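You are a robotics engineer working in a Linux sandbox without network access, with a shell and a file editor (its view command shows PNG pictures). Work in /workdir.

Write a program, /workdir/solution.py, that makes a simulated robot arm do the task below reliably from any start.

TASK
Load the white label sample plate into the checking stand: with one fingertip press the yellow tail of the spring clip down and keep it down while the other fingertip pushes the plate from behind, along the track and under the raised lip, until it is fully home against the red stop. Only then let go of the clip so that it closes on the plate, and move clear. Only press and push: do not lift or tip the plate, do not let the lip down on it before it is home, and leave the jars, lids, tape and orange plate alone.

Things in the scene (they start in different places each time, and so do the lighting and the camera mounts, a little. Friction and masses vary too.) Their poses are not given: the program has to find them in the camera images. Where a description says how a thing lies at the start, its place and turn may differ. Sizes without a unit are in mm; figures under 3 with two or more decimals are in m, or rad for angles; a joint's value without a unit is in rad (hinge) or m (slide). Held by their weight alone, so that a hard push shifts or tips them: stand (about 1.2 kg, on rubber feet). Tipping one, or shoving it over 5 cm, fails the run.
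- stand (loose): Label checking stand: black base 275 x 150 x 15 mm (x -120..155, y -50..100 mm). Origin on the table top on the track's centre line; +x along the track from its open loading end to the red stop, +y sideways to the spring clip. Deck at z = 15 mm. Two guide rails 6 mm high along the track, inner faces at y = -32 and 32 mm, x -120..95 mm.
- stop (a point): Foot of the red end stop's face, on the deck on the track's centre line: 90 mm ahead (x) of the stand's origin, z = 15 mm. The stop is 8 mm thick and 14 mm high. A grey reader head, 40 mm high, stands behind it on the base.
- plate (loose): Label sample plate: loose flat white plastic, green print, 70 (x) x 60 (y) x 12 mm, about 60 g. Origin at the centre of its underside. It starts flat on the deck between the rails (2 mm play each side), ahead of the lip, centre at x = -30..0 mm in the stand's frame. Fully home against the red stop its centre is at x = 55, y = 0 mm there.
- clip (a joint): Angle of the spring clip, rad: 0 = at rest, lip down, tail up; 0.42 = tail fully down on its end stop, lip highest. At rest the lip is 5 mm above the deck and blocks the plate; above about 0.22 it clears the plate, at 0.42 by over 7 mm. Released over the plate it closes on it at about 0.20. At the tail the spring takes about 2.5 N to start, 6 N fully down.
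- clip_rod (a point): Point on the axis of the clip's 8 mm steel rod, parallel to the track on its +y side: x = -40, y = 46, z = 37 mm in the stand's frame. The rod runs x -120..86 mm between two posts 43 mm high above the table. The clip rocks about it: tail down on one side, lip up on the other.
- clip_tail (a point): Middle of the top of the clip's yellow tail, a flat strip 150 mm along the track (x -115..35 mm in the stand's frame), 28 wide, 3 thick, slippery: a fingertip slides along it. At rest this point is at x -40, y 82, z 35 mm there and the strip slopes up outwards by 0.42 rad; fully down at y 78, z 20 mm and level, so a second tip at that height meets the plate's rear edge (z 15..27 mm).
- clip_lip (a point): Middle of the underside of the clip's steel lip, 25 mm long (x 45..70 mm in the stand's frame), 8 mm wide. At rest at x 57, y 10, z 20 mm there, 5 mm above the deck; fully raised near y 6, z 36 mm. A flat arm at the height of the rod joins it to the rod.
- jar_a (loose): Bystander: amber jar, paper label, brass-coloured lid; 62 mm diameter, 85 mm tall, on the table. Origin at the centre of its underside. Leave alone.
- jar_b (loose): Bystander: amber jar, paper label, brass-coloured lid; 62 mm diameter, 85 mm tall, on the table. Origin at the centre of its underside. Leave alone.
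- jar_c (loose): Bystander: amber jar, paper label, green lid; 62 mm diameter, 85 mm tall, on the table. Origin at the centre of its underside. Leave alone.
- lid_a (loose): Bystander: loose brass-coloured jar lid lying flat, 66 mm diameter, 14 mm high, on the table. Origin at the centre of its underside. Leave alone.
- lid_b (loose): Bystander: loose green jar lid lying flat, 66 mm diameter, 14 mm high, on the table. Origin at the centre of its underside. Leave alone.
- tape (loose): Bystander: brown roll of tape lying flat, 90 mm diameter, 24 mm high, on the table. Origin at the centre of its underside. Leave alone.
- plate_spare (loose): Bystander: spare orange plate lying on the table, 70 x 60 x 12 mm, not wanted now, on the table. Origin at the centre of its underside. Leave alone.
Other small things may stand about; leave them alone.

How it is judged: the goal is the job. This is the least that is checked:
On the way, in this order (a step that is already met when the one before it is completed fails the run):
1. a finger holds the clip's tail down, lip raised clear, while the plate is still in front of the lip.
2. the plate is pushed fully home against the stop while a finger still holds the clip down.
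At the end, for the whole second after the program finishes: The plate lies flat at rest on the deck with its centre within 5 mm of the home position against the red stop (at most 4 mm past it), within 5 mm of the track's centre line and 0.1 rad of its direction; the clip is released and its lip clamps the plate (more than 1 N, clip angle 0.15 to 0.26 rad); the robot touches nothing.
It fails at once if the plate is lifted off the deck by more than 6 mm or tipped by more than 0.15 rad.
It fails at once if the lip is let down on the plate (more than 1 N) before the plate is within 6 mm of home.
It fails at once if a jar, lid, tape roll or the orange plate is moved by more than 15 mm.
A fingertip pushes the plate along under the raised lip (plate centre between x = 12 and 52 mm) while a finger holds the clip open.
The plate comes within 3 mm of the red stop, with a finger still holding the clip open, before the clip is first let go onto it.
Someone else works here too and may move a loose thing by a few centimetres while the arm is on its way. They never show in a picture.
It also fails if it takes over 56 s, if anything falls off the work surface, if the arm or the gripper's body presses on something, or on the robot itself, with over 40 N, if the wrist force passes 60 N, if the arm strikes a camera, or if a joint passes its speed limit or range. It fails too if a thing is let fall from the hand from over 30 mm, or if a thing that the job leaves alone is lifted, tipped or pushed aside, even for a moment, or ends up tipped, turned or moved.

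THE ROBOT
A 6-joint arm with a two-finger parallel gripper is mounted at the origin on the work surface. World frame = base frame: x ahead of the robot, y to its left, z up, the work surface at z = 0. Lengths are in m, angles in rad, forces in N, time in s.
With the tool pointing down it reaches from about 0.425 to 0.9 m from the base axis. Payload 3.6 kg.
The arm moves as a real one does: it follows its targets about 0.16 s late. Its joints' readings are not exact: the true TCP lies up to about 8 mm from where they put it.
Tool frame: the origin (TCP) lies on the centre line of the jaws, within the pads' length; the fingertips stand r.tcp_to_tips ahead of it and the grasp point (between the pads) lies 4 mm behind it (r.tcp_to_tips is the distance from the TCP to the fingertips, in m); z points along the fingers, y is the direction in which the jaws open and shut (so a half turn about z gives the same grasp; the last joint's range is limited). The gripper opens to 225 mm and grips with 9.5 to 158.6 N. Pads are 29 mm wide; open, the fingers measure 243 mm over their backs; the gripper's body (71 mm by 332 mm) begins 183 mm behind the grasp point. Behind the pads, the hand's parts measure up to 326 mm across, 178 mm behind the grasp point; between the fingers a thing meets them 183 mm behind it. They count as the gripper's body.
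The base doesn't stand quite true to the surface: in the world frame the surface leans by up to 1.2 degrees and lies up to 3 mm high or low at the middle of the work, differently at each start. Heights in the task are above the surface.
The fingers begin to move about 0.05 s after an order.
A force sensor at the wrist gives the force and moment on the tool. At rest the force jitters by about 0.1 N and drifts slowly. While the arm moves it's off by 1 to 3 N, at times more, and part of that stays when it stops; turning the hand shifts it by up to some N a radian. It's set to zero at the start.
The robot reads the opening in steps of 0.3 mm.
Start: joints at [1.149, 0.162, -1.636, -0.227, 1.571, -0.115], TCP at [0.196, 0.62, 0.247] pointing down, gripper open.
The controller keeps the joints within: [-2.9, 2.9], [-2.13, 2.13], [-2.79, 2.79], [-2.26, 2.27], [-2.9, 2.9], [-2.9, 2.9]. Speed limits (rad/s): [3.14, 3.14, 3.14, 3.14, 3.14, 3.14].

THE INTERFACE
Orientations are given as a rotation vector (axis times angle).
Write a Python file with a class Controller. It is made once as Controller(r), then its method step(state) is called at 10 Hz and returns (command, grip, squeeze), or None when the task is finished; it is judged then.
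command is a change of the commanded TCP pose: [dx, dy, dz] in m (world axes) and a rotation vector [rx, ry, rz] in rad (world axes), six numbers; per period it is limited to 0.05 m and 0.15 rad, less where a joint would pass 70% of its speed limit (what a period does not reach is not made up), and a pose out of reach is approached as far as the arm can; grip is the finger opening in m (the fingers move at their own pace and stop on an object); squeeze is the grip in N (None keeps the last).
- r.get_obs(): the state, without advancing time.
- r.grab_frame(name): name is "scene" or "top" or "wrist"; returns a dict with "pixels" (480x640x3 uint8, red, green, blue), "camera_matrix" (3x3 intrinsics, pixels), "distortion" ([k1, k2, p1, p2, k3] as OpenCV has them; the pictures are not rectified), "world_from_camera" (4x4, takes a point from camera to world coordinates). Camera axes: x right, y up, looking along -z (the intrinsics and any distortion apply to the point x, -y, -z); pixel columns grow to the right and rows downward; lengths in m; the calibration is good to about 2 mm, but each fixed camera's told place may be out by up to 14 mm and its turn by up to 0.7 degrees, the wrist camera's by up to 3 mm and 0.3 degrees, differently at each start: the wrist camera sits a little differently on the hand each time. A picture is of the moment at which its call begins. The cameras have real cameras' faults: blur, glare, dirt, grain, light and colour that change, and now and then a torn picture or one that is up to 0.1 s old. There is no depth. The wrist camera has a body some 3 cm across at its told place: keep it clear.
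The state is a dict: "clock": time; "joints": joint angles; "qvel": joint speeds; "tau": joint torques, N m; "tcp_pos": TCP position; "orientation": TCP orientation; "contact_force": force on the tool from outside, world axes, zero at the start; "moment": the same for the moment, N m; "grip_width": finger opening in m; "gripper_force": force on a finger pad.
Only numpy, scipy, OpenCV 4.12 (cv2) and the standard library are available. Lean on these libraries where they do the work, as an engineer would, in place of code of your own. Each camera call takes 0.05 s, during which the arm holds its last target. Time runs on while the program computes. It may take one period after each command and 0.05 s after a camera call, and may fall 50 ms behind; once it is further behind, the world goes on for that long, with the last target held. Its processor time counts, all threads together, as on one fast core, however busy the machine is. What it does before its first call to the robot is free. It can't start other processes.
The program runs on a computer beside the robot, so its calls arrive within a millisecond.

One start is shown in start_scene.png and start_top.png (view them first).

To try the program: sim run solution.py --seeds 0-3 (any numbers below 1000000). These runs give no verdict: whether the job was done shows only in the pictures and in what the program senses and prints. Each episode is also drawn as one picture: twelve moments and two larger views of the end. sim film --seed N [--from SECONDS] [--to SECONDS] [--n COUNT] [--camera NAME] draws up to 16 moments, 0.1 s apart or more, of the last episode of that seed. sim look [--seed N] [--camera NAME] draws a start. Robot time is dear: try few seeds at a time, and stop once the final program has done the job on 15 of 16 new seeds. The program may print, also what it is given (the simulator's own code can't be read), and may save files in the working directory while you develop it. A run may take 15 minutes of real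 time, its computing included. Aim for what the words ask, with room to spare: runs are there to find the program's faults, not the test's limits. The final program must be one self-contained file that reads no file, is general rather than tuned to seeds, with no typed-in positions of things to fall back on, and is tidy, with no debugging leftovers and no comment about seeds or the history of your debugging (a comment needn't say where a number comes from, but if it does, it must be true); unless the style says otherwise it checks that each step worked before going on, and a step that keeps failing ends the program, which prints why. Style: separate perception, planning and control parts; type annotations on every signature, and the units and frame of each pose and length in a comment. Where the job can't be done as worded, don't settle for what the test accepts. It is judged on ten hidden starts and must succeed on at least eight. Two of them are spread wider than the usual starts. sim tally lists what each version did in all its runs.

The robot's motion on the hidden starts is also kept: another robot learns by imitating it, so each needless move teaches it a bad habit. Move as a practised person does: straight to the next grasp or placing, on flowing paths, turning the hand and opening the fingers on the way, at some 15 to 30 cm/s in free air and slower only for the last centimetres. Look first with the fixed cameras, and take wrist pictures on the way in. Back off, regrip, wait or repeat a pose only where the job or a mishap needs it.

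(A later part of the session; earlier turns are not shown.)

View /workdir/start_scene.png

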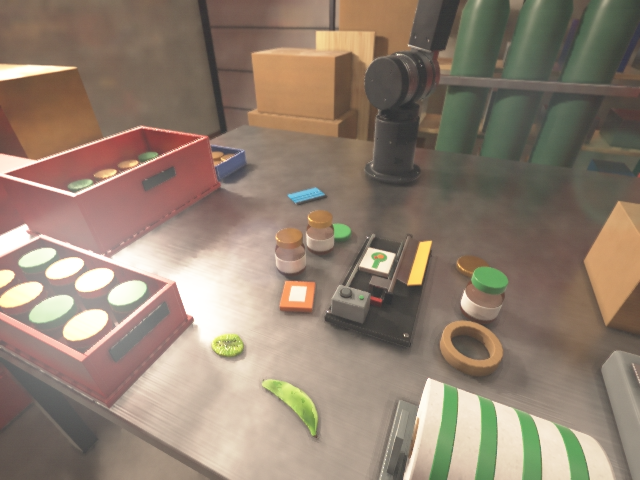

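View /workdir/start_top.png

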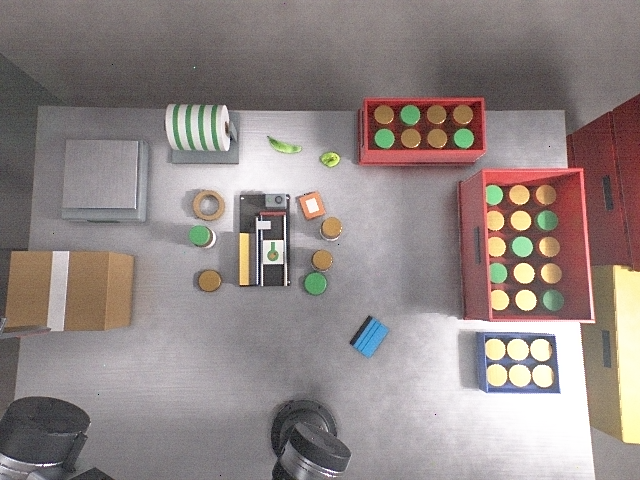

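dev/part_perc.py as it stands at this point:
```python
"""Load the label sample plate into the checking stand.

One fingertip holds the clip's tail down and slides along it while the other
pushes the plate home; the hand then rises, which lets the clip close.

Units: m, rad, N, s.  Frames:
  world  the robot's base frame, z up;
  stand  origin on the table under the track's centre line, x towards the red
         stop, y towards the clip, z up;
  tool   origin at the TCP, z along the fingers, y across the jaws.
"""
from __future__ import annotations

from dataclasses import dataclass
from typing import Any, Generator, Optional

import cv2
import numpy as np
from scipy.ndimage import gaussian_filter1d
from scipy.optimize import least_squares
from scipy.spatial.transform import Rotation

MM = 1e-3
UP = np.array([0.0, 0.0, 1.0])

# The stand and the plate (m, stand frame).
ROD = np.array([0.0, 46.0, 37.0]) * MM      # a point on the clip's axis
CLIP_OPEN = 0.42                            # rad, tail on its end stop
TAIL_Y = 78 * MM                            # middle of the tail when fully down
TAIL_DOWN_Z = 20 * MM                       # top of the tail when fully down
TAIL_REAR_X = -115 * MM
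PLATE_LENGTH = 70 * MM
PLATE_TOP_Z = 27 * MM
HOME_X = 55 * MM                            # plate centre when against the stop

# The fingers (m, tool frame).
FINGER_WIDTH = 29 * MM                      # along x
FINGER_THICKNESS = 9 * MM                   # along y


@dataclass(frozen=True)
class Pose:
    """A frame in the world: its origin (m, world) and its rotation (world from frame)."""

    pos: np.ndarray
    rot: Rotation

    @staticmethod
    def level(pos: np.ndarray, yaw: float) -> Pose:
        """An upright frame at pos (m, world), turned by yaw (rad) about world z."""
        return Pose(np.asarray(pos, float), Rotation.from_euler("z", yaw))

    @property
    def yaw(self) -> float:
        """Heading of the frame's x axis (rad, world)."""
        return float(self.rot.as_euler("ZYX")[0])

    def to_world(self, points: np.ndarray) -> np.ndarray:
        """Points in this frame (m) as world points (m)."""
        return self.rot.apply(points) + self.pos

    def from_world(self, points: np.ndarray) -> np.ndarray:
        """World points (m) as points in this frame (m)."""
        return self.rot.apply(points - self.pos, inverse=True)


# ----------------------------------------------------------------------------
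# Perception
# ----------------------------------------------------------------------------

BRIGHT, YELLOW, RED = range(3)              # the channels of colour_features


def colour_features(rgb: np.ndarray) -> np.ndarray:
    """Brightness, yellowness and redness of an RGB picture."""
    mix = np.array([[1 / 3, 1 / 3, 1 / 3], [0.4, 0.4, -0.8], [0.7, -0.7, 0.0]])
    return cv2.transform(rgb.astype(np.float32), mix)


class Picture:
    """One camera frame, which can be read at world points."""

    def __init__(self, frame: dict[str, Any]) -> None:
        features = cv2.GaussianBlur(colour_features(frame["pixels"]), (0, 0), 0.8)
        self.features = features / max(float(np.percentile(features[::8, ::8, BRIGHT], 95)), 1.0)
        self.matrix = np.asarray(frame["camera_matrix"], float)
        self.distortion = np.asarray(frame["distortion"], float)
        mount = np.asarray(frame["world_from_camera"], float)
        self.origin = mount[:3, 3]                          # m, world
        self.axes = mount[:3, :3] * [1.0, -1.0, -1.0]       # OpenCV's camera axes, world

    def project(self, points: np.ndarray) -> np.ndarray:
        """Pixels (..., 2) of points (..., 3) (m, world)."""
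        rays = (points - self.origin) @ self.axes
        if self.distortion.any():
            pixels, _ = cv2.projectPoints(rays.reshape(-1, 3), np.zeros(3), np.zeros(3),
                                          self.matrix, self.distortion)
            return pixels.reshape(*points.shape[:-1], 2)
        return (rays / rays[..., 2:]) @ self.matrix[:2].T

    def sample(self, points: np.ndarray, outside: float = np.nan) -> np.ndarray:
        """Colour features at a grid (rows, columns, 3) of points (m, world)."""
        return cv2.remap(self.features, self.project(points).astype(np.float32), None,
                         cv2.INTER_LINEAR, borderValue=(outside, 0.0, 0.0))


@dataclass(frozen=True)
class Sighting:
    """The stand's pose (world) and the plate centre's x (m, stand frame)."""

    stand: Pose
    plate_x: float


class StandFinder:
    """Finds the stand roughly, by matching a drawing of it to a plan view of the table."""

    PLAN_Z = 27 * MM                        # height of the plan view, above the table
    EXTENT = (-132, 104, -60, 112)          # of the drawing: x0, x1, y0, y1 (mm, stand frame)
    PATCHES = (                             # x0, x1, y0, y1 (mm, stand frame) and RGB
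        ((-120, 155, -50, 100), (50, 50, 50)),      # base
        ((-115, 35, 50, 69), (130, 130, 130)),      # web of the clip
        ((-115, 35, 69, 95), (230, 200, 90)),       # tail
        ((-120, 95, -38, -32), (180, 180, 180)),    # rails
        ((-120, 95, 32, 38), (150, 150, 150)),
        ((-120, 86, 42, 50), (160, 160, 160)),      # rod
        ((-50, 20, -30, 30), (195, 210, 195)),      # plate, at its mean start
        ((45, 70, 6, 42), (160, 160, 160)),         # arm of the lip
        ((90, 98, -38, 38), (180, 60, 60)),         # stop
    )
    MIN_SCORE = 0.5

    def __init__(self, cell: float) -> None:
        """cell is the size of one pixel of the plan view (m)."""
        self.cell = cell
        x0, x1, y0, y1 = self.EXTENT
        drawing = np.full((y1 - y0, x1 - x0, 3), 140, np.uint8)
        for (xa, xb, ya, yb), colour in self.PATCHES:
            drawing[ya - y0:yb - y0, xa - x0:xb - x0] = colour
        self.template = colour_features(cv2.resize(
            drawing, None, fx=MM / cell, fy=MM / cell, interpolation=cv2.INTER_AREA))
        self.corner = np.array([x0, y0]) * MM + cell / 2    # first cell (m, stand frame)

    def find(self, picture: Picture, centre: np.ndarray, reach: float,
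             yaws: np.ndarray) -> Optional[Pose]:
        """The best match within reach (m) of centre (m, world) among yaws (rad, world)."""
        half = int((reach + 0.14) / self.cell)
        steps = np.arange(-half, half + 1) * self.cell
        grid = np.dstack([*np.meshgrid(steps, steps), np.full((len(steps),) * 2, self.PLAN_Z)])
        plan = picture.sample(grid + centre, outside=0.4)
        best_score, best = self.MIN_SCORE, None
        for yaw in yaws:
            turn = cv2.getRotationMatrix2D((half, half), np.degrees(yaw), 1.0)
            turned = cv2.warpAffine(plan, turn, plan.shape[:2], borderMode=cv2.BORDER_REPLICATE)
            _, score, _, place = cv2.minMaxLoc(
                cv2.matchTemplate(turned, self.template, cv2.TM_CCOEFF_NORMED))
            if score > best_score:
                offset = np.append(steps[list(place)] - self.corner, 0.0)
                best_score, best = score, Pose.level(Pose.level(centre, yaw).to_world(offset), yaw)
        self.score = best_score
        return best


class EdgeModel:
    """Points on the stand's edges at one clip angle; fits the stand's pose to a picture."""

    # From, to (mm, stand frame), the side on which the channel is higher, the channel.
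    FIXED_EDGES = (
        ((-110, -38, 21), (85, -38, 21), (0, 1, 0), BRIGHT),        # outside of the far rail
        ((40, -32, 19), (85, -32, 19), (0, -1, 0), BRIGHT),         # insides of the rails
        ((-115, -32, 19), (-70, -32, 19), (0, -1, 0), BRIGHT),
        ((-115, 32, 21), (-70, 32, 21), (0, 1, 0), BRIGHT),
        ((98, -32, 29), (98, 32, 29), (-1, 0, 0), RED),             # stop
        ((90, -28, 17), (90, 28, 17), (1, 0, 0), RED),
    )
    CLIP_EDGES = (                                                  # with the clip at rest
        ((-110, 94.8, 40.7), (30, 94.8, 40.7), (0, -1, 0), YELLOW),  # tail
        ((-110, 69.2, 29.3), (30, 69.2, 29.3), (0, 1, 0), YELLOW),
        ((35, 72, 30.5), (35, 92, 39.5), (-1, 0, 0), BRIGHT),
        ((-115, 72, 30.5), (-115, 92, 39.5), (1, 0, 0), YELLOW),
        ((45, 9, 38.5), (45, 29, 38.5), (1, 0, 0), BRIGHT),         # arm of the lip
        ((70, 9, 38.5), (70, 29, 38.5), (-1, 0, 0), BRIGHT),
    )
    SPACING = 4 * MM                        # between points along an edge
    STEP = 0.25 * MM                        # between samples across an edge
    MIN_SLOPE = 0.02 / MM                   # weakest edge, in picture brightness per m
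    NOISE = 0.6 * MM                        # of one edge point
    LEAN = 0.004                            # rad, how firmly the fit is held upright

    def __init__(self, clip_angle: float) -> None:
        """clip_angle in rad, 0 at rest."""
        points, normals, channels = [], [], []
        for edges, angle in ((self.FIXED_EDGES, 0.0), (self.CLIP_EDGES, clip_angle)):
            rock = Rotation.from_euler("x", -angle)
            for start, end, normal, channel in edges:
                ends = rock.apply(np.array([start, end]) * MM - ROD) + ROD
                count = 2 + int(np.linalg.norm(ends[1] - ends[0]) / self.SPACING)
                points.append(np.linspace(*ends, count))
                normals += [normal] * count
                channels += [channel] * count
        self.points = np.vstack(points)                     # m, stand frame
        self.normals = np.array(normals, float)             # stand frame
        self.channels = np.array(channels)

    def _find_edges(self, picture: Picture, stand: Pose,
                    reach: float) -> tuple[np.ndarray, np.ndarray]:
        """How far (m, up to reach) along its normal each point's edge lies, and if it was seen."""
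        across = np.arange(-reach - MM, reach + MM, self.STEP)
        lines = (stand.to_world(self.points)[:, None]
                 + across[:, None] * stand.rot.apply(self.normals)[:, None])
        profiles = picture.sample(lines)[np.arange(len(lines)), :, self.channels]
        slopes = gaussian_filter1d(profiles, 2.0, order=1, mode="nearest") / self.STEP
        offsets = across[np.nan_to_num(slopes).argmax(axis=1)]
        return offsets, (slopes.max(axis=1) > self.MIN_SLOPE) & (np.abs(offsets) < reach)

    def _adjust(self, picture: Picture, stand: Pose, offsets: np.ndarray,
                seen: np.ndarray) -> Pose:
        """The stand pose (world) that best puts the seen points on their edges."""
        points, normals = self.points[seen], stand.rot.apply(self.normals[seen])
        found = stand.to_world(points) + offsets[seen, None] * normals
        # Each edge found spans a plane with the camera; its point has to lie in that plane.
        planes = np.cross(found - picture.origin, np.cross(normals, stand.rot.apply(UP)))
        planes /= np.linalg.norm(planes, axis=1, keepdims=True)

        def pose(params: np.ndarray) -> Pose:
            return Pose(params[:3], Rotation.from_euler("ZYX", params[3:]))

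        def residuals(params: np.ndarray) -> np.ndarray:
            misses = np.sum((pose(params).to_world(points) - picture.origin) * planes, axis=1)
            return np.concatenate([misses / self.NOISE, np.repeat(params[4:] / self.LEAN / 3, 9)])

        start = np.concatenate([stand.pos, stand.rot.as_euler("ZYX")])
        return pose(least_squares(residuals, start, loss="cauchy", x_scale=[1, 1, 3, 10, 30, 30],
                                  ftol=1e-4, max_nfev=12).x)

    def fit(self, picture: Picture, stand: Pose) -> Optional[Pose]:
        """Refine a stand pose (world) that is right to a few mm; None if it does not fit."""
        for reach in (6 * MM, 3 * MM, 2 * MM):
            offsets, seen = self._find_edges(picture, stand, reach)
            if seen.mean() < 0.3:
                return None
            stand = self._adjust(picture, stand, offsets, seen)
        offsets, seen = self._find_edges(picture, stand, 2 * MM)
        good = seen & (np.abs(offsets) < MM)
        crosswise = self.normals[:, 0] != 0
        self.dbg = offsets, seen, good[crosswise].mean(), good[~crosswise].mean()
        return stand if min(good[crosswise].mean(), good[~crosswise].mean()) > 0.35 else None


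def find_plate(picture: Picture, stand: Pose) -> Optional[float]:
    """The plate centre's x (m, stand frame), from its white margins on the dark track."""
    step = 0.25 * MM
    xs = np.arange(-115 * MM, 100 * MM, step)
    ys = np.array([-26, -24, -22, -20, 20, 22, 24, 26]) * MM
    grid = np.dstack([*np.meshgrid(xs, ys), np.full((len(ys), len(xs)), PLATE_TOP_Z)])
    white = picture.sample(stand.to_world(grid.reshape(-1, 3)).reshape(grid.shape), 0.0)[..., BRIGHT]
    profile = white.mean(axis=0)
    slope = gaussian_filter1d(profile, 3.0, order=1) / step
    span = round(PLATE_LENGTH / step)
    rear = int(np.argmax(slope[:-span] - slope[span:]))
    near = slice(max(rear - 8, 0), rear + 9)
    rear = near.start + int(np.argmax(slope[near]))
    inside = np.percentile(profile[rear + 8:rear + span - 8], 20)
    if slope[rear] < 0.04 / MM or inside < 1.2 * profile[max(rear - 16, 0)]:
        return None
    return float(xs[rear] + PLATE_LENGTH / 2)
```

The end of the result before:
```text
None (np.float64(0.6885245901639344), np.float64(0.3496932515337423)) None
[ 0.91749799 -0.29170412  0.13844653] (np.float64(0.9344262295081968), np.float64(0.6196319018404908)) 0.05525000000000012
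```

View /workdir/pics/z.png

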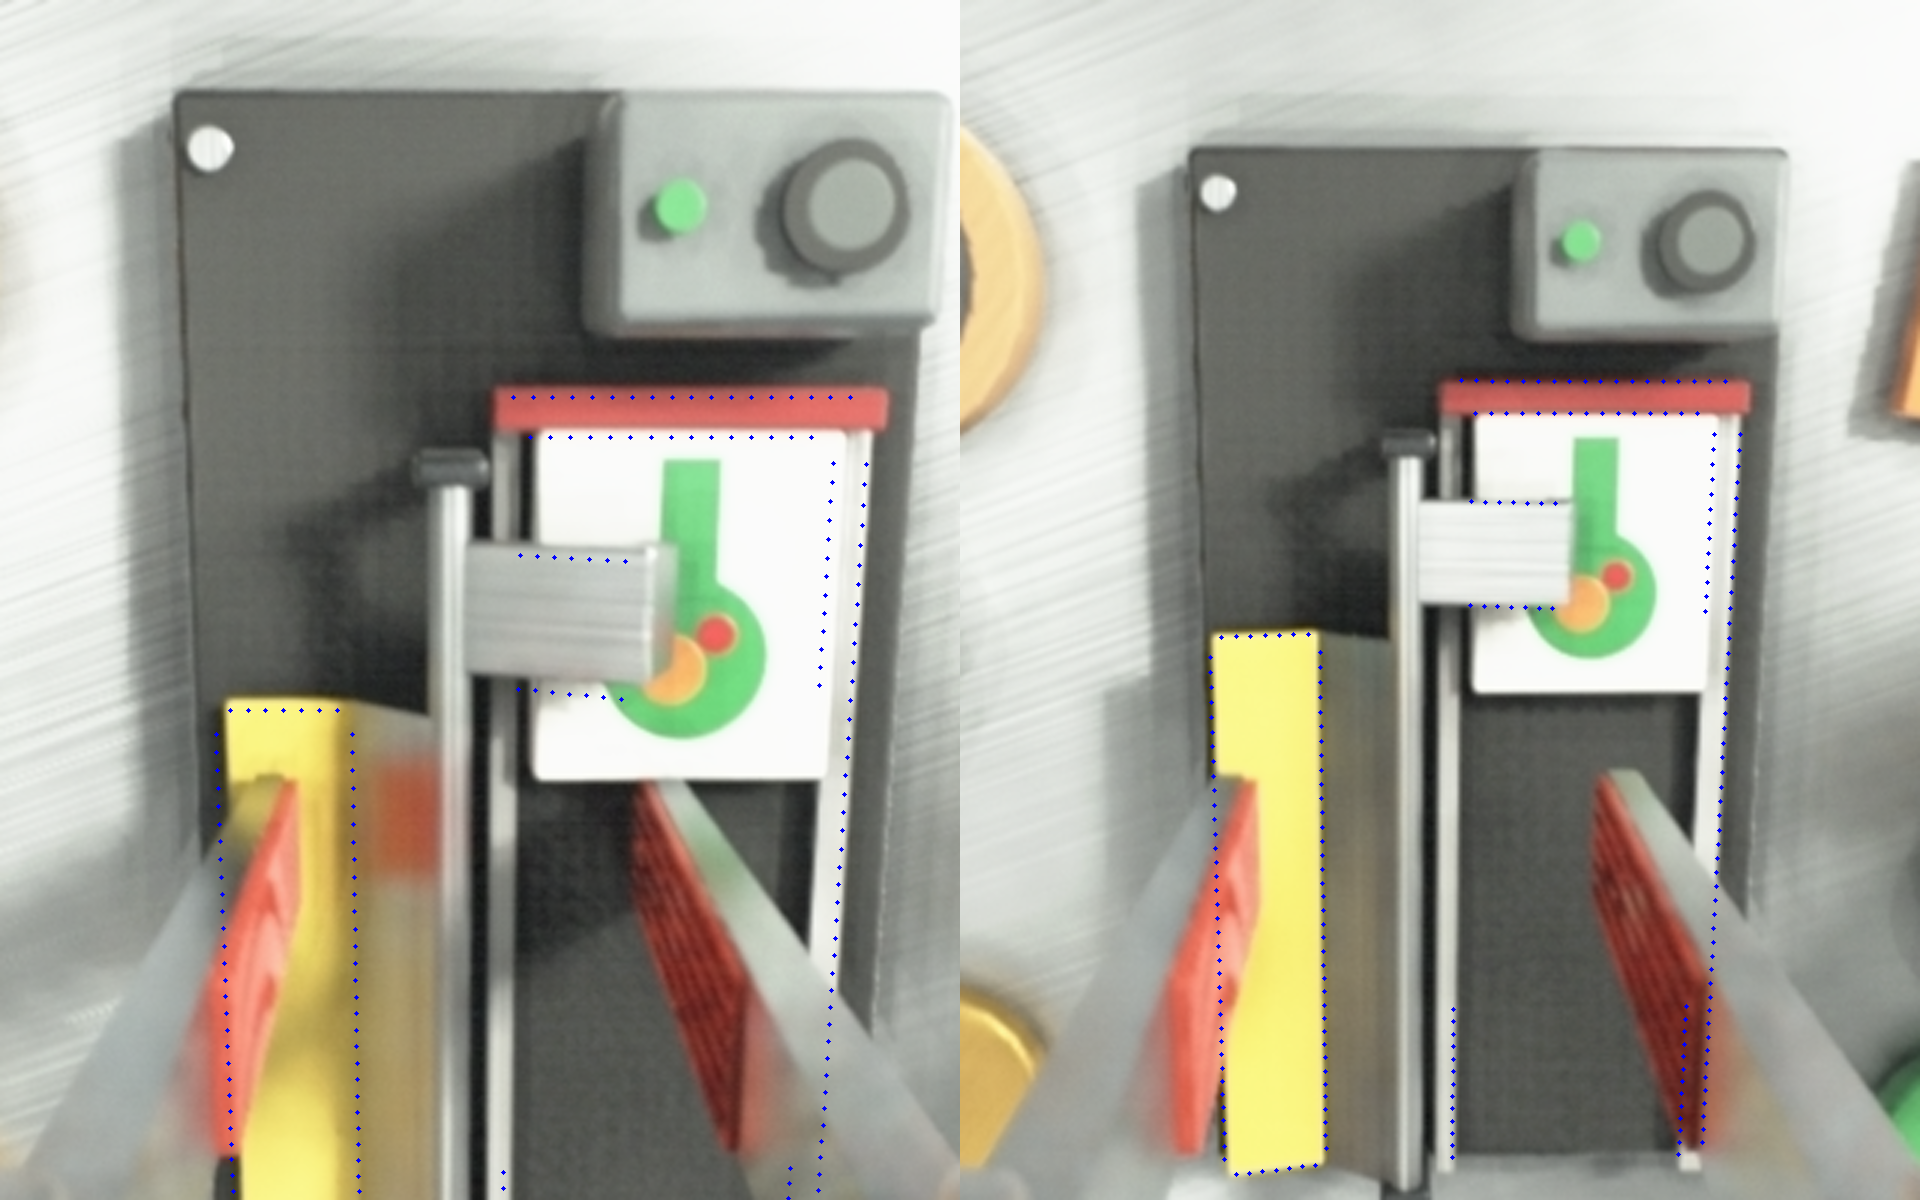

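```bash
cd /workdir; python3 - <<'E'
s=open('dev/part_perc.py').read()
def rep(a,b):
    global s
    assert s.count(a)==1,a
    s=s.replace(a,b)
rep("        self.score = best_score\n","")
rep("from dataclasses import dataclass\n","from dataclasses import dataclass\nfrom itertools import product\n")
rep("TAIL_Y = 78 * MM                            # middle of the tail when fully down\n",
"CLIP_CLAMPING = 0.20                        # rad, lip on the plate\nTAIL_Y = 79 * MM                            # on the tail both at rest and fully down\n")
rep("""FINGER_THICKNESS = 9 * MM                   # along y
""","""FINGER_THICKNESS = 9 * MM                   # along y
FINGER_LENGTH = 180 * MM                    # along z
FINGERTIP_FRONT = 12 * MM                   # along x, to where a tip meets the plate
""")
rep('''    def project(self''','''    def hide(self, corners: np.ndarray) -> None:
        """Mark as hidden whatever lies behind the convex body with these corners (m, world)."""
        cv2.fillConvexPoly(self.clear, cv2.convexHull(self.project(corners).astype(np.int32)), 0)

    def shows(self, points: np.ndarray) -> np.ndarray:
        """Which of the points (n, 3) (m, world) are in view and not hidden."""
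        pixels = self.project(points)[None].astype(np.float32)
        return cv2.remap(self.clear, pixels, None, cv2.INTER_NEAREST)[0] > 0

    def project(self''')
rep('''        self.matrix =''','''        self.clear = np.ones(features.shape[:2], np.uint8)
        self.matrix =''')
rep('''        return offsets, (slopes.max(axis=1) > self.MIN_SLOPE) & (np.abs(offsets) < reach)''',
'''        seen = (slopes.max(axis=1) > self.MIN_SLOPE) & (np.abs(offsets) < reach)
        return offsets, seen & picture.shows(stand.to_world(self.points))''')
rep("    LEAN = 0.004                            # rad, how firmly the fit is held upright\n","    LEAN = 0.015                            # rad, the lean to be expected of the stand\n")
rep("""            return np.concatenate([misses / self.NOISE, np.repeat(params[4:] / self.LEAN / 3, 9)])""",
"""            # The pull towards upright is repeated so that the robust loss cannot discount it.
            return np.concatenate([misses / self.NOISE, np.repeat(params[4:] / self.LEAN, 6)])""")
rep("seen.mean() < 0.3","seen.mean() < 0.25")
rep('''        good = seen & (np.abs(offsets) < MM)
        crosswise = self.normals[:, 0] != 0
        self.dbg = offsets, seen, good[crosswise].mean(), good[~crosswise].mean()
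        return stand if min(good[crosswise].mean(), good[~crosswise].mean()) > 0.35 else None
''','''        good = seen & (np.abs(offsets) < 1.4 * MM)
        in_view = picture.shows(stand.to_world(self.points))
        crosswise = self.normals[:, 0] != 0
        fits = all(good[group].sum() >= max(0.45 * in_view[group].sum(), 12)
                   for group in (crosswise, ~crosswise))
        return stand if fits else None
''')
rep('''    white = picture.sample(stand.to_world(grid.reshape(-1, 3)).reshape(grid.shape), 0.0)[..., BRIGHT]
    profile = white.mean(axis=0)
''','''    points = stand.to_world(grid.reshape(-1, 3))
    brightness = picture.sample(points.reshape(grid.shape), outside=0.0)[..., BRIGHT]
    profile = np.ma.array(brightness, mask=~picture.shows(points)).mean(axis=0).filled(0.0)
''')
s+='''

class Vision:
    """Takes the pictures and says where the stand and the plate are."""

    WORK_CENTRE = np.array([0.6, 0.0, 0.0])     # m, world: the table within the arm's reach
    WORK_REACH = 0.33                           # m, about that point
    WRIST_REACH = 0.08                          # m, searched about the last known place

    def __init__(self, robot: Any) -> None:
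        self.robot = robot
        self.wide_finder, self.near_finder = StandFinder(7 * MM), StandFinder(4 * MM)
        self.models = {angle: EdgeModel(angle) for angle in (0.0, CLIP_CLAMPING, CLIP_OPEN)}

    def survey(self) -> Optional[Pose]:
        """The stand's pose (world) to a few cm, from the fixed cameras."""
        for camera in ("top", "top", "scene") * 2:
            stand = self.wide_finder.find(Picture(self.robot.grab_frame(camera)), self.WORK_CENTRE,
                                          self.WORK_REACH, np.radians(np.arange(-90, 91, 6)))
            if stand is not None:
                return stand
        return None

    def search(self, state: State, near: Pose) -> Optional[Sighting]:
        """Find the stand, clip at rest, with the wrist camera within some cm of near (world)."""
        picture = self._wrist_picture(state)
        stand = self.near_finder.find(picture, near.pos * [1.0, 1.0, 0.0], self.WRIST_REACH,
                                      near.yaw + np.radians(np.arange(-21, 22, 3)))
        return None if stand is None else self._measure(picture, stand, 0.0)

    def inspect(self, state: State, stand: Pose, clip_angle: float) -> Optional[Sighting]:
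        """Measure again a stand whose pose (world) and clip angle (rad) are known."""
        return self._measure(self._wrist_picture(state), stand, clip_angle)

    def _measure(self, picture: Picture, guess: Pose, clip_angle: float) -> Optional[Sighting]:
        """Refine a guess of the stand's pose (world) at clip_angle (rad) and find the plate."""
        stand = self.models[clip_angle].fit(picture, guess)
        plate_x = None if stand is None else find_plate(picture, stand)
        return None if plate_x is None else Sighting(stand, plate_x)

    def _wrist_picture(self, state: State) -> Picture:
        """A wrist picture with the fingers masked out."""
        picture = Picture(self.robot.grab_frame("wrist"))
        tool = Pose(np.asarray(state["tcp_pos"]), Rotation.from_rotvec(state["orientation"]))
        margin, inner = 3 * MM, state["grip_width"] / 2
        for side in (-1.0, 1.0):
            picture.hide(tool.to_world(np.array(list(product(
                (-FINGER_WIDTH / 2 - margin, FINGER_WIDTH / 2 + margin),
                (side * (inner - margin), side * (inner + FINGER_THICKNESS + margin)),
                (self.robot.tcp_to_tips, -FINGER_LENGTH))))))
        return picture


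class Tracker:
    """Steadies the stream of sightings against a stale or torn picture."""

    def __init__(self, rough: Pose) -> None:
        """rough is the stand's pose (world) to go by until there is a sighting."""
        self.estimate = Sighting(rough, PLATE_MEAN_START_X)
        self.recent: list[Sighting] = []
        self.misses = 0

    def update(self, sighting: Optional[Sighting]) -> None:
        """Take in the result of one picture."""
        if sighting is None:
            self.misses += 1
            return
        self.misses = 0
        self.recent = self.recent[-2:] + [sighting]
        pos = np.median([s.stand.pos for s in self.recent], axis=0)
        turn = np.median([s.stand.rot.as_euler("ZYX") for s in self.recent], axis=0)
        self.estimate = Sighting(Pose(pos, Rotation.from_euler("ZYX", turn)),
                                 float(np.median([s.plate_x for s in self.recent])))

    @property
    def sure(self) -> bool:
        """Whether the latest sighting is fresh and borne out by those before it."""
        if len(self.recent) < 3 or self.misses > 2:
            return False
        latest = self.recent[-1]
        shift = np.linalg.norm((latest.stand.pos - self.estimate.stand.pos)[:2])
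        return bool(shift < 4 * MM and abs(latest.plate_x - self.estimate.plate_x) < 3 * MM)


# ----------------------------------------------------------------------------
# Planning
# ----------------------------------------------------------------------------

OPENING = TAIL_Y - FINGER_THICKNESS         # m: one tip on the tail, one on the centre line
HOVER_Z = 50 * MM                           # tips just above the clip (stand frame)
CLEAR_Z = 120 * MM                          # tips well above the jars (stand frame)
LANDING_GAP = 11 * MM                       # between the pushing tip and the plate, on landing
PUSHER_DIP = 1 * MM                         # the pushing tip is this much lower than the other
HOME_TIPS_X = HOME_X - PLATE_LENGTH / 2 - FINGERTIP_FRONT   # tips, plate home (stand frame)


def landing_x(plate_x: float) -> float:
    """Where the tips come down (m, stand x) behind a plate centred at plate_x (m, stand x)."""
    return plate_x - PLATE_LENGTH / 2 - FINGERTIP_FRONT - LANDING_GAP


def hand_pose(stand: Pose, x: float, z: float) -> Pose:
    """The hand (world) astride the rod, with the tip on the tail at x, z (m, stand frame)."""
    pos = stand.to_world(np.array([x, TAIL_Y / 2, z - PUSHER_DIP / 2]))
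    return Pose(pos, stand.rot * Rotation.from_euler("x", np.pi + PUSHER_DIP / TAIL_Y))


def tip_place(stand: Pose, hand: Pose) -> tuple[float, float]:
    """The inverse of hand_pose: x, z (m, stand frame) of the tip on the tail."""
    x, _, z = stand.from_world(hand.pos)
    return float(x), float(z + PUSHER_DIP / 2)


def blend(start: Pose, end: Pose, share: float) -> Pose:
    """The pose (world) that share of the way from start to end (world)."""
    turn = Rotation.from_rotvec(share * (end.rot * start.rot.inv()).as_rotvec())
    return Pose(start.pos + share * (end.pos - start.pos), turn * start.rot)


def next_speed(speed: float, top: float, accel: float, distance: float, final: float,
               dt: float) -> float:
    """Speed (m/s) for the next dt (s): up to top (m/s) at accel (m/s^2), final after distance (m)."""
    braking = np.sqrt(final ** 2 + 2 * accel * max(distance, 0.0) + (accel * dt) ** 2) - accel * dt
    return float(min(top, speed + accel * dt, max(braking, final)))


class Swoop:
    """A curve that leaves its start level and comes straight down on a goal that may shift."""

    SHARES = np.linspace(0.0, 1.0, 200)     # of the curve's parameter

    def __init__(self, start: Pose, goal: Pose) -> None:
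        """start and goal are hand poses (world)."""
        self.start, self.goal = start, goal
        self.share = 0.0
        self._lay_out()

    def _lay_out(self) -> None:
        above = np.append(self.goal.pos[:2], self.start.pos[2])
        knots = np.array([self.start.pos, 0.4 * self.start.pos + 0.6 * above, above, self.goal.pos])
        self.curve = BPoly(knots[:, None], [0.0, 1.0])
        self.points = self.curve(self.SHARES)                                   # m, world
        pieces = np.linalg.norm(np.diff(self.points, axis=0), axis=1)
        self.lengths = np.append(0.0, np.cumsum(pieces))                        # m

    def steer(self, goal: Pose, limit: float) -> float:
        """Ease the curve's end up to limit (m) towards goal (world); the sideways rest (m)."""
        gap = float(np.linalg.norm(goal.pos - self.goal.pos))
        self.goal = blend(self.goal, goal, min(0.6, limit / max(gap, 1e-9)))
        self._lay_out()
        return float(np.linalg.norm((goal.pos - self.goal.pos)[:2]))

    def distance_to(self, height: float) -> float:
        """The length (m) left along the curve to the point height (m) above the goal."""
        there = np.interp(-self.goal.pos[2] - height, -self.points[:, 2], self.lengths)
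        return float(there - np.interp(self.share, self.SHARES, self.lengths))

    def advance(self, distance: float) -> Pose:
        """Go distance (m) further; the hand pose (world) there, turned before the descent."""
        travelled = np.interp(self.share, self.SHARES, self.lengths) + distance
        self.share = float(np.interp(travelled, self.lengths, self.SHARES))
        turned = np.sin(np.pi / 2 * min(self.share / 0.7, 1.0)) ** 2
        return Pose(self.curve(self.share), blend(self.start, self.goal, turned).rot)


# ----------------------------------------------------------------------------
# Control
# ----------------------------------------------------------------------------

PERIOD = 0.1                                # s, one command
PICTURE_TIME = 0.05                         # s, added to a period in which a picture is taken
ATTEMPTS = 3

FREE_SPEED, FREE_ACCEL = 0.28, 0.5          # m/s, m/s^2
NEAR_SPEED, NEAR_ACCEL = 0.07, 0.25         # m/s, m/s^2, with the tips in the stand
TOUCH_SPEED = 0.009                         # m/s, feeling for a stop
TOUCH_RANGE = 5 * MM                        # a stop lies within this of where it was seen

SPRING_FORCE = 2.5                          # N, the least that a pressed tail pushes back
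BOTTOMED_FORCE = 9.0                        # N, more than the spring alone gives
STOP_FORCE = 3.0                            # N, above sliding friction: the plate has arrived
BLOCKED_FORCE = 12.0                        # N, against the push: something is in the way
RIDE_HEIGHT = 1.2 * MM                      # the tail is held this far off its end stop
HOME_TOLERANCE = 2 * MM


class StepFailed(Exception):
    """A step of the job did not work; the message says why."""


class Arm:
    """The latest state, and the commands that take the hand to a pose.

    A hand pose has the tool's rotation and its origin midway between the fingertips.
    """

    def __init__(self, state: State, tcp_to_tips: float) -> None:
        """tcp_to_tips in m."""
        self.state = state
        self.tips = np.array([0.0, 0.0, tcp_to_tips])       # m, tool frame
        self.target = self.hand                             # commanded hand pose, world
        self.force_zero = np.zeros(3)                       # N, world

    @property
    def hand(self) -> Pose:
        """The measured hand pose (world)."""
        rot = Rotation.from_rotvec(self.state["orientation"])
        return Pose(self.state["tcp_pos"] + rot.apply(self.tips), rot)

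    def tare(self) -> None:
        """Take the present force reading as no contact."""
        self.force_zero = np.array(self.state["contact_force"])

    def force(self, stand: Pose) -> np.ndarray:
        """The force on the hand (N) in the axes of stand (world)."""
        return stand.rot.apply(self.state["contact_force"] - self.force_zero, inverse=True)

    def move(self, hand: Pose) -> Command:
        """The command that makes hand (world) the target."""
        shift = hand.to_world(-self.tips) - self.target.to_world(-self.tips)
        turn = (hand.rot * self.target.rot.inv()).as_rotvec()
        self.target = hand
        return np.concatenate([shift, turn]), OPENING, None


class Controller:
    """Runs the job, one command a period."""

    def __init__(self, r: Any) -> None:
        self.vision = Vision(r)
        self.arm = Arm(r.get_obs(), r.tcp_to_tips)
        self.job = self._job()

    def step(self, state: State) -> Optional[Command]:
        """The next command, or None once the job is done or given up."""
        self.arm.state = state
        try:
            return next(self.job, None)
        except StepFailed as failure:
            print(f"Giving up: {failure}")
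            return None

    def _job(self) -> Motion[None]:
        rough = self.vision.survey()
        if rough is None:
            raise StepFailed("the fixed cameras do not show the stand")
        stand = yield from self._open_clip(rough)
        stand = yield from self._load_plate(stand)
        yield from self._withdraw(stand)
        yield from self._confirm(stand)

    def _open_clip(self, stand: Pose) -> Motion[Pose]:
        """Come down on the clip of a stand seen roughly (world); the stand's true pose (world)."""
        for attempt in range(1, ATTEMPTS + 1):
            tracker = Tracker(stand)
            try:
                yield from self._approach(tracker)
                return (yield from self._press(tracker.estimate.stand, NEAR_SPEED))
            except StepFailed as failure:
                print(f"Attempt {attempt} at the clip: {failure}")
                stand = tracker.estimate.stand
                yield from self._rise(stand.pos[2] + CLEAR_Z + 0.06, 0.0)
        raise StepFailed("the clip could not be opened")

    def _approach(self, tracker: Tracker) -> Motion[None]:
        """Swoop to just above the clip, steering by wrist pictures taken on the way."""
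        def goal() -> Pose:
            return hand_pose(tracker.estimate.stand, landing_x(tracker.estimate.plate_x), HOVER_Z)

        path, speed, waited = Swoop(self.arm.target, goal()), 0.0, 0.0
        while path.share < 1.0:
            dt = PERIOD
            if np.linalg.norm((self.arm.hand.pos - path.goal.pos)[:2]) < 0.2:
                tracker.update(self.vision.search(self.arm.state, tracker.estimate.stand))
                dt += PICTURE_TIME
            off_course = path.steer(goal(), 0.12 * dt)
            if not tracker.sure:
                room, final = path.distance_to(CLEAR_Z - HOVER_Z), 0.0
            elif off_course > 3 * MM:
                room, final = path.distance_to(off_course), 0.0
            else:
                room, final = path.distance_to(0.0), NEAR_SPEED
            speed = next_speed(speed, FREE_SPEED, FREE_ACCEL, room, final, dt)
            waited += dt if speed < TOUCH_SPEED else 0.0
            if waited > 2.0:
                raise StepFailed("the wrist camera gives no steady view of the stand and plate")
            self.arm.tare()
            yield self.arm.move(path.advance(speed * dt))
        if landing_x(tracker.estimate.plate_x) < TAIL_REAR_X - FINGER_WIDTH / 4:
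            raise StepFailed("the plate lies too far back to be pushed from the tail")

    def _press(self, stand: Pose, speed: float) -> Motion[Pose]:
        """Press the tail on to its end stop, starting at speed (m/s).

        Returns the stand's pose (world) with its height put right by that touch.
        """
        x, z = tip_place(stand, self.arm.target)
        spring = 0.0                                        # N, felt on the way down
        while (lift := self.arm.force(stand)[2]) < BOTTOMED_FORCE:
            if z < TAIL_DOWN_Z - TOUCH_RANGE - 3 * MM:
                raise StepFailed("the tail's end stop was not felt")
            spring = max(spring, lift)
            speed = next_speed(speed, NEAR_SPEED, NEAR_ACCEL, z - TAIL_DOWN_Z - 3 * MM,
                               TOUCH_SPEED, PERIOD)
            z -= speed * PERIOD
            yield self.arm.move(hand_pose(stand, x, z))
        error = tip_place(stand, self.arm.hand)[1] - TAIL_DOWN_Z
        if error > TOUCH_RANGE:
            raise StepFailed(f"a finger was stopped {error / MM:.0f} mm too high")
        if spring < SPRING_FORCE:
            raise StepFailed("the clip's spring was not felt")
        return Pose(stand.pos + error * UP, stand.rot)

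    def _load_plate(self, stand: Pose) -> Motion[Pose]:
        """Push the plate home with the clip held open; the stand's pose (world) afterwards."""
        for attempt in range(1, ATTEMPTS + 1):
            arrived = yield from self._push(stand)
            # The push is taken off the plate at once, so that the finger cannot lift it later.
            x, z = tip_place(stand, self.arm.hand)
            yield self.arm.move(hand_pose(stand, x - 2 * MM, max(z, TAIL_DOWN_Z + RIDE_HEIGHT / 2)))
            sighting = self.vision.inspect(self.arm.state, stand, CLIP_OPEN)
            if arrived if sighting is None else sighting.plate_x > HOME_X - HOME_TOLERANCE:
                return stand
            print(f"Attempt {attempt} at the push: the plate is not home")
            for _ in range(3):
                yield self.arm.move(hand_pose(stand, x - 5 * MM, z))
            stand = yield from self._press(stand if sighting is None else sighting.stand, 0.0)
        raise StepFailed("the plate will not go home; the clip is still held open")

    def _push(self, stand: Pose) -> Motion[bool]:
        """Slide along the tail of stand (world) until stopped; whether that was by the red stop."""
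        x, z = tip_place(stand, self.arm.target)[0], TAIL_DOWN_Z + RIDE_HEIGHT
        speed, drags = 0.0, []
        while x < HOME_TIPS_X + TOUCH_RANGE + 3 * MM:
            speed = next_speed(speed, NEAR_SPEED, NEAR_ACCEL, HOME_TIPS_X - 3 * MM - x,
                               TOUCH_SPEED, PERIOD)
            x += speed * PERIOD
            yield self.arm.move(hand_pose(stand, x, z))
            along, _, lift = self.arm.force(stand)
            bottomed = max(lift - BOTTOMED_FORCE, 0.0)
            drag = -along - TAIL_FRICTION * bottomed
            drags.append(drag)
            at_home = tip_place(stand, self.arm.hand)[0] > HOME_TIPS_X - TOUCH_RANGE
            if drag > BLOCKED_FORCE or (at_home and drag > np.median(drags[-8:]) + STOP_FORCE):
                return at_home
            if bottomed and len(drags) > 3:
                z = max(z, tip_place(stand, self.arm.hand)[1] + RIDE_HEIGHT / 2)
        return False

    def _withdraw(self, stand: Pose) -> Motion[None]:
        """Let the tail of stand (world) up gently, drawing back from the plate, and rise clear."""
        x, z = tip_place(stand, self.arm.target)
        for back, up in ((2, 1), (3.5, 4), (4, 9)):         # mm, stand frame
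            yield self.arm.move(hand_pose(stand, x - back * MM, z + up * MM))
        yield from self._rise(stand.pos[2] + CLEAR_Z, 0.04)

    def _rise(self, height: float, speed: float) -> Motion[None]:
        """Go straight up, starting at speed (m/s), until the tips are at height (m, world z)."""
        while (left := height - self.arm.target.pos[2]) > MM:
            speed = next_speed(speed, FREE_SPEED, FREE_ACCEL, left, TOUCH_SPEED, PERIOD)
            yield self.arm.move(Pose(self.arm.target.pos + speed * PERIOD * UP, self.arm.target.rot))

    def _confirm(self, stand: Pose) -> Motion[None]:
        """Check that the plate has stayed home in stand (world) with the clip let go."""
        for _ in range(ATTEMPTS):
            yield self.arm.move(self.arm.target)
            sighting = self.vision.inspect(self.arm.state, stand, CLIP_CLAMPING)
            if sighting is not None and abs(sighting.plate_x - HOME_X) < HOME_TOLERANCE:
                print(f"Done: the plate is at x = {sighting.plate_x / MM:.1f} mm, clip let go")
                return
        raise StepFailed("the clip is let go, but the plate is not seen at home")
'''
rep("from scipy.ndimage","from scipy.interpolate import BPoly\nfrom scipy.ndimage")
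rep("from typing import Any, Generator, Optional","from typing import Any, Generator, Optional, TypeVar")
rep("MM = 1e-3\n",'''State = dict[str, Any]
Command = tuple[np.ndarray, float, None]    # pose change (m, rad, world), opening (m), squeeze
Result = TypeVar("Result")
Motion = Generator[Command, None, Result]   # a move: yields a command a period, returns a result

MM = 1e-3
''')
rep("PLATE_TOP_Z = 27 * MM\n","PLATE_TOP_Z = 27 * MM\nPLATE_MEAN_START_X = -15 * MM               # middle of the stretch in which it starts\n")
rep("RIDE_HEIGHT = 1.2","TAIL_FRICTION = 0.4                         # of a fingertip on the tail\nRIDE_HEIGHT = 1.2")
open('solution.py','w').write(s)
E
cat > dev/logger.py <<'E'

import pickle as _pk, time as _tm
_Base=Controller
class _R:
    def __init__(s,r,log): s._r=r;s.tcp_to_tips=r.tcp_to_tips;s.log=log
    def get_obs(s): return s._r.get_obs()
    def grab_frame(s,n):
        f=s._r.grab_frame(n);s.log['frames'].append((n,f,s.log.get('st')));return f
class Controller(_Base):
    def __init__(s,r):
        s.log={'frames':[],'steps':[],'sight':[]};super().__init__(_R(r,s.log))
        for nm in('search','inspect'):
            def w(*a,_f=getattr(s.vision,nm),nm=nm):
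                x=_f(*a);s.log['sight'].append((nm,a[0]['clock'],(a[1].pos,a[1].rot),a[2:],x and (x.stand.pos,x.stand.rot,x.plate_x)));return x
            setattr(s.vision,nm,w)
    def step(s,st):
        s.log['st']=st;c=super().step(st)
        g=s.job;ph='end';S=None
        while g is not None and g.gi_frame is not None:
            ph=g.gi_code.co_name;S=g.gi_frame.f_locals.get('stand',S);g=g.gi_yieldfrom
        s.log['steps'].append((ph,st,s.arm.hand.pos,s.arm.target.pos,S and (S.pos,S.rot),s.arm.force_zero))
        if c is None:
            fn='/workdir/data/r_%d.pkl'%_tm.time_ns();print(fn);_pk.dump(s.log,open(fn,'wb'))
        return c
E
cat > dev/show.py <<'E'
import sys,pickle,numpy as np
np.set_printoptions(precision=1,suppress=True,linewidth=200)
L=pickle.load(open(sys.argv[1],'rb'));ref=[s[4] for s in L['steps'] if s[0]=='_push'];p,R=ref[0] if ref else L['steps'][-2][4]
for nm,t,g,a,x in L['sight']: print(nm,round(t,2),x and (R.inv().apply(x[0]-p)*1e3,x[1].as_euler('ZYX',True),round(x[2]*1e3,1)))
pr=None
for ph,st,h,t,S,z in L['steps']:
    v=0 if pr is None else np.linalg.norm(h-pr[0])/(st['clock']-pr[1]);pr=h,st['clock']
    print(ph,round(st['clock'],2),R.inv().apply(t-p)*1e3+[0,0,.5],R.inv().apply(h-p)*1e3+[0,0,.5],R.inv().apply(st['contact_force']-z),round(v*1e3))
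E
cat solution.py dev/logger.py > dev/logged.py; sim run dev/logged.py --seeds 0-1; python3 dev/show.py $(ls data/r_* | tail -1)
```

```text
seed 0: ran (10.0 s)
  peaks (forces smoothed over 0.04 s; joint_speed as a share of its limit): {'wrist_N': 33.09, 'joint_speed': 0.26}
  printed:
    Done: the plate is at x = 55.3 mm, clip let go
    /workdir/data/r_1799215054978716954.pkl
seed 1: ran (10.2 s, 0.05 s of it while the program computed)
  peaks (forces smoothed over 0.04 s; joint_speed as a share of its limit): {'wrist_N': 27.84, 'joint_speed': 0.32}
  printed:
    Done: the plate is at x = 55.3 mm, clip let go
    /workdir/data/r_1799215053664663675.pkl
seed 0 drawn, picture: /workdir/pics/film_7_0.png
seed 1 drawn, picture: /workdir/pics/film_7_1.png
2 run
search 2.25 (array([-2.2, -1.8,  2.1]), array([-19.7,  -0.1,  -0.7]), -5.0)
search 2.4 (array([-1.3, -0.2,  2.7]), array([-19.2,  -0.1,  -0.2]), -5.2)
search 2.55 None
search 2.7 None
search 2.85 (array([ 1.9, -1.8, -3.5]), array([-18.2,   0. ,  -1.2]), -5.5)
search 3.0 (array([-0.3,  0.6,  2.3]), array([-18.9,   0.4,  -0.1]), -5.5)
search 3.15 (array([-0.2,  0.4,  2.2]), array([-19. ,   0.6,  -0. ]), -5.2)
search 3.3 (array([-0. , -0. ,  1.8]), array([-18.9,   0.4,  -0.3]), -5.2)
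search 3.45 (array([ 0.4, -0.2,  1.9]), array([-18.9,   0.3,  -0.2]), -5.5)
inspect 7.4 (array([ 1.7, -0.4,  3.8]), array([-19.2,   0.2,  -0.3]), 55.5)
inspect 8.65 (array([0.6, 0.2, 3.4]), array([-19.1,   0.3,  -0.2]), 55.3)
_approach 0.0 [-538.6  506.9  235.7] [-542.2  510.3  235.7] [0. 0. 0.] 0
_approach 0.15 [-531.4  499.9  235.7] [-542.2  510.3  235.7] [0. 0. 0.] 0
_approach 0.25 [-520.6  489.5  235.7] [-540.7  509.3  236.1] [0. 0. 0.] 19
_approach 0.35 [-506.2  475.7  235.8] [-535.   502.9  235.7] [0. 0. 0.] 86
_approach 0.45 [-488.2  458.3  235.8] [-525.3  493.9  235.9] [0. 0. 0.] 133
_approach 0.55 [-468.   438.9  235.8] [-512.   481.6  236.2] [0. 0. 0.] 181
_approach 0.65 [-447.8  419.5  235.7] [-495.4  466.   236.5] [0. 0. 0.] 227
_approach 0.75 [-427.6  400.1  235.6] [-476.4  448.   236.7] [0. 0. 0.] 262
_approach 0.85 [-407.5  380.7  235.3] [-456.3  428.9  236.8] [0. 0. 0.] 277
_approach 0.95 [-387.3  361.3  234.9] [-436.   409.9  236.9] [0. 0. 0.] 279
_approach 1.05 [-367.1  341.9  234.4] [-415.3  391.2  237.2] [0. 0. 0.] 278
_approach 1.15 [-346.9  322.5  233.6] [-394.5  372.9  237.7] [0. 0. 0.] 278
_approach 1.25 [-326.7  303.1  232.6] [-373.6  354.   237.8] [0. 0. 0.] 281
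_approach 1.35 [-306.6  283.7  231.4] [-353.2  334.3  237. ] [0. 0. 0.] 284
_approach 1.45 [-286.4  264.4  229.7] [-332.7  314.7  236.1] [0. 0. 0.] 284
_approach 1.55 [-266.3  245.   227.7] [-312.6  295.2  234.9] [0. 0. 0.] 280
_approach 1.65 [-246.2  225.7  225.2] [-292.4  275.7  233.4] [0. 0. 0.] 282
_approach 1.75 [-226.1  206.4  222. ] [-272.4  255.9  231.3] [0. 0. 0.] 282
_approach 1.85 [-206.1  187.2  218.1] [-253.3  235.4  228. ] [0. 0. 0.] 282
_approach 1.95 [-186.2  168.1  213.3] [-234.4  215.1  224.1] [0. 0. 0.] 280
_approach 2.05 [-166.4  149.2  207.4] [-214.3  195.9  220.7] [0. 0. 0.] 279
_approach 2.15 [-146.9  130.5  200. ] [-194.4  176.8  217.7] [0. 0. 0.] 278
_approach 2.25 [-126.3  103.3  185.5] [-174.3  158.1  214.1] [0. 0. 0.] 278
_approach 2.4 [-105.9   80.6  167.2] [-149.6  133.5  205.3] [0. 0. 0.] 240
_approach 2.55 [-91.7  65.5 149.4] [-129.   109.3  192. ] [0. 0. 0.] 229
_approach 2.7 [-83.3  56.9 135.1] [-109.1   86.7  174.7] [0. 0. 0.] 232
_approach 2.85 [-72.4  46.2 108.7] [-94.   70.4 157.1] [0. 0. 0.] 189
_approach 3.0 [-66.3  41.2  82. ] [-83.7  60.1 141.4] [0. 0. 0.] 143
_approach 3.15 [-64.2  39.8  63.3] [-73.1  50.1 117.4] [0. 0. 0.] 187
_approach 3.3 [-63.6  39.7  52.6] [-66.2  43.   91.3] [0. 0. 0.] 186
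_approach 3.45 [-63.4  39.6  52. ] [-63.1  39.4  71.4] [0. 0. 0.] 136
_press 3.6 [-63.4  39.5  45. ] [-62.3  39.2  59.4] [-0.1  0.5 -1.5] 81
_press 3.7 [-63.4  39.5  38. ] [-62.2  39.5  55.6] [0.1 0.7 1.3] 38
_press 3.8 [-63.4  39.5  32. ] [-62.2  39.5  49.9] [0.5 0.6 1. ] 57
_press 3.9 [-63.4  39.5  28. ] [-62.7  39.4  42.5] [ 0.4  0.5 -0.4] 74
_press 4.0 [-63.4  39.5  25.7] [-63.1  39.4  35.8] [-0.6  0.8  1.6] 68
_press 4.1 [-63.4  39.5  24.8] [-63.   39.4  30.9] [ 0.1 -3.4  3.5] 49
_press 4.2 [-63.4  39.5  23.9] [-63.   39.4  27.8] [ 0.2 -3.3  4.5] 31
_press 4.3 [-63.4  39.5  23. ] [-63.   39.4  26.2] [ 0.2 -3.2  5. ] 16
_press 4.4 [-63.4  39.5  22.1] [-62.9  39.4  25.1] [-0.4 -3.1  5.4] 11
_press 4.5 [-63.4  39.5  21.2] [-62.9  39.4  24.2] [-0.  -3.   5.6] 9
_press 4.6 [-63.4  39.5  20.3] [-62.9  39.4  23.3] [-0.1 -2.8  5.8] 9
_press 4.7 [-63.4  39.5  19.4] [-62.8  39.4  22.5] [-0.3 -2.7  6. ] 9
_press 4.8 [-63.4  39.5  18.5] [-62.8  39.5  21.6] [-0.1 -2.4  5.9] 9
_press 4.9 [-63.4  39.5  17.6] [-62.8  39.5  20.7] [-0.1 -2.3  6.3] 9
_push 5.0 [-60.9  39.5  21.2] [-62.6  39.5  20. ] [-6.2 -4.7 17.3] 7
_push 5.1 [-55.9  39.5  21.2] [-62.4  39.6  19.6] [-11.6  -6.7  26.5] 4
_push 5.2 [-48.9  39.5  21.2] [-62.4  39.6  19.6] [-12.1  -6.8  25.8] 0
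_push 5.3 [-41.9  39.5  21.2] [-60.4  40.2  19.9] [-9.8 -1.3 17.2] 21
_push 5.4 [-34.9  39.5  21.2] [-55.1  40.8  20. ] [-8.5  0.7 14.3] 53
_push 5.5 [-27.9  39.5  21.2] [-48.5  41.   20. ] [-8.6  0.2 15.1] 66
_push 5.6 [-20.9  39.5  21.2] [-41.5  41.1  20.1] [-8.7  0.5 15.7] 70
_push 5.7 [-13.9  39.5  21.2] [-34.5  41.1  20.1] [-8.8  0.5 16.3] 70
_push 5.8 [-6.9 39.5 21.2] [-27.5  41.2  20.1] [-8.8  0.7 16.6] 70
_push 5.9 [-1.2 39.5 21.2] [-20.4  41.2  20.1] [-9.   0.  17.5] 70
_push 6.0 [ 2.4 39.5 21.2] [-13.5  41.2  20.1] [-8.6  1.1 17.5] 69
_push 6.1 [ 4.4 39.5 21.2] [-7.4 41.3 20.2] [-8.8  1.  17.4] 61
_push 6.2 [ 5.3 39.5 21.2] [-2.8 41.3 20.2] [-8.7  0.5 17.5] 45
_push 6.3 [ 6.2 39.5 21.2] [ 0.  41.3 20.2] [-9.2  0.2 17.4] 28
_push 6.4 [ 7.1 39.5 21.2] [ 1.6 41.3 20.2] [-9.4  0.4 17.4] 16
_push 6.5 [ 8.  39.5 21.2] [ 2.7 41.3 20.2] [-9.6  0.5 17.6] 11
_push 6.6 [ 8.9 39.5 21.2] [ 3.5 41.3 20.2] [-10.4   0.2  18.5] 9
_push 6.7 [ 9.8 39.5 21.2] [ 4.5 41.3 20.2] [-10.    0.5  18.4] 9
_push 6.8 [10.7 39.5 21.2] [ 5.4 41.3 20.2] [-10.3   0.4  18.3] 9
_push 6.9 [11.6 39.5 21.2] [ 6.3 41.3 20.2] [-10.5   0.2  18.7] 9
_push 7.0 [12.5 39.5 21.2] [ 7.2 41.3 20.2] [-10.4   0.7  18.3] 9
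_push 7.1 [13.4 39.5 21.2] [ 8.1 41.3 20.2] [-10.4   0.6  18.5] 9
_push 7.2 [14.3 39.5 21.2] [ 9.  41.3 20.2] [-10.3   0.6  18.4] 9
_load_plate 7.3 [ 7.7 39.5 20.6] [ 9.7 41.4 20.1] [-17.5   0.1  25.6] 7
_withdraw 7.4 [ 5.7 39.5 21.6] [10.1 41.4 20.1] [-13.7   0.5  24.9] 4
_withdraw 7.55 [ 4.2 39.5 24.6] [ 9.8 41.3 20.1] [ 3.7  3.4 20.2] 2
_withdraw 7.65 [ 3.7 39.5 29.6] [ 8.4 41.  20.5] [4.5 1.6 8.1] 15
_rise 7.75 [ 3.6 39.5 38.6] [ 6.9 40.7 22.1] [1.5 1.7 3.2] 23
_rise 7.85 [ 3.5 39.4 52.6] [ 3.6 40.1 25.4] [2.6 1.2 3.4] 46
_rise 7.95 [ 3.4 39.3 71.6] [-1.1 39.2 30.7] [-1.   0.7 -1.9] 71
_rise 8.05 [ 3.2 39.2 89.3] [-1.9 39.  42.1] [-0.2  1.  -2. ] 114
_rise 8.15 [  3.1  39.2 102.8] [-1.5 39.  58.4] [-0.3  0.2 -0.2] 163
_rise 8.25 [  3.1  39.1 112.1] [-1.1 39.1 75.8] [0.6 0.4 1.2] 174
_rise 8.35 [  3.   39.1 117.7] [-0.9 39.1 90.9] [-0.1 -0.1  1.9] 150
_rise 8.45 [  3.   39.1 120.2] [ -0.9  39.  102.1] [-0.2  0.6  1.7] 112
_confirm 8.55 [  3.   39.1 120.2] [ -0.5  39.1 110. ] [0.  0.6 0.7] 80
end 8.65 [  3.   39.1 120.2] [  0.8  39.3 115.8] [0.5 0.1 0.9] 59
```

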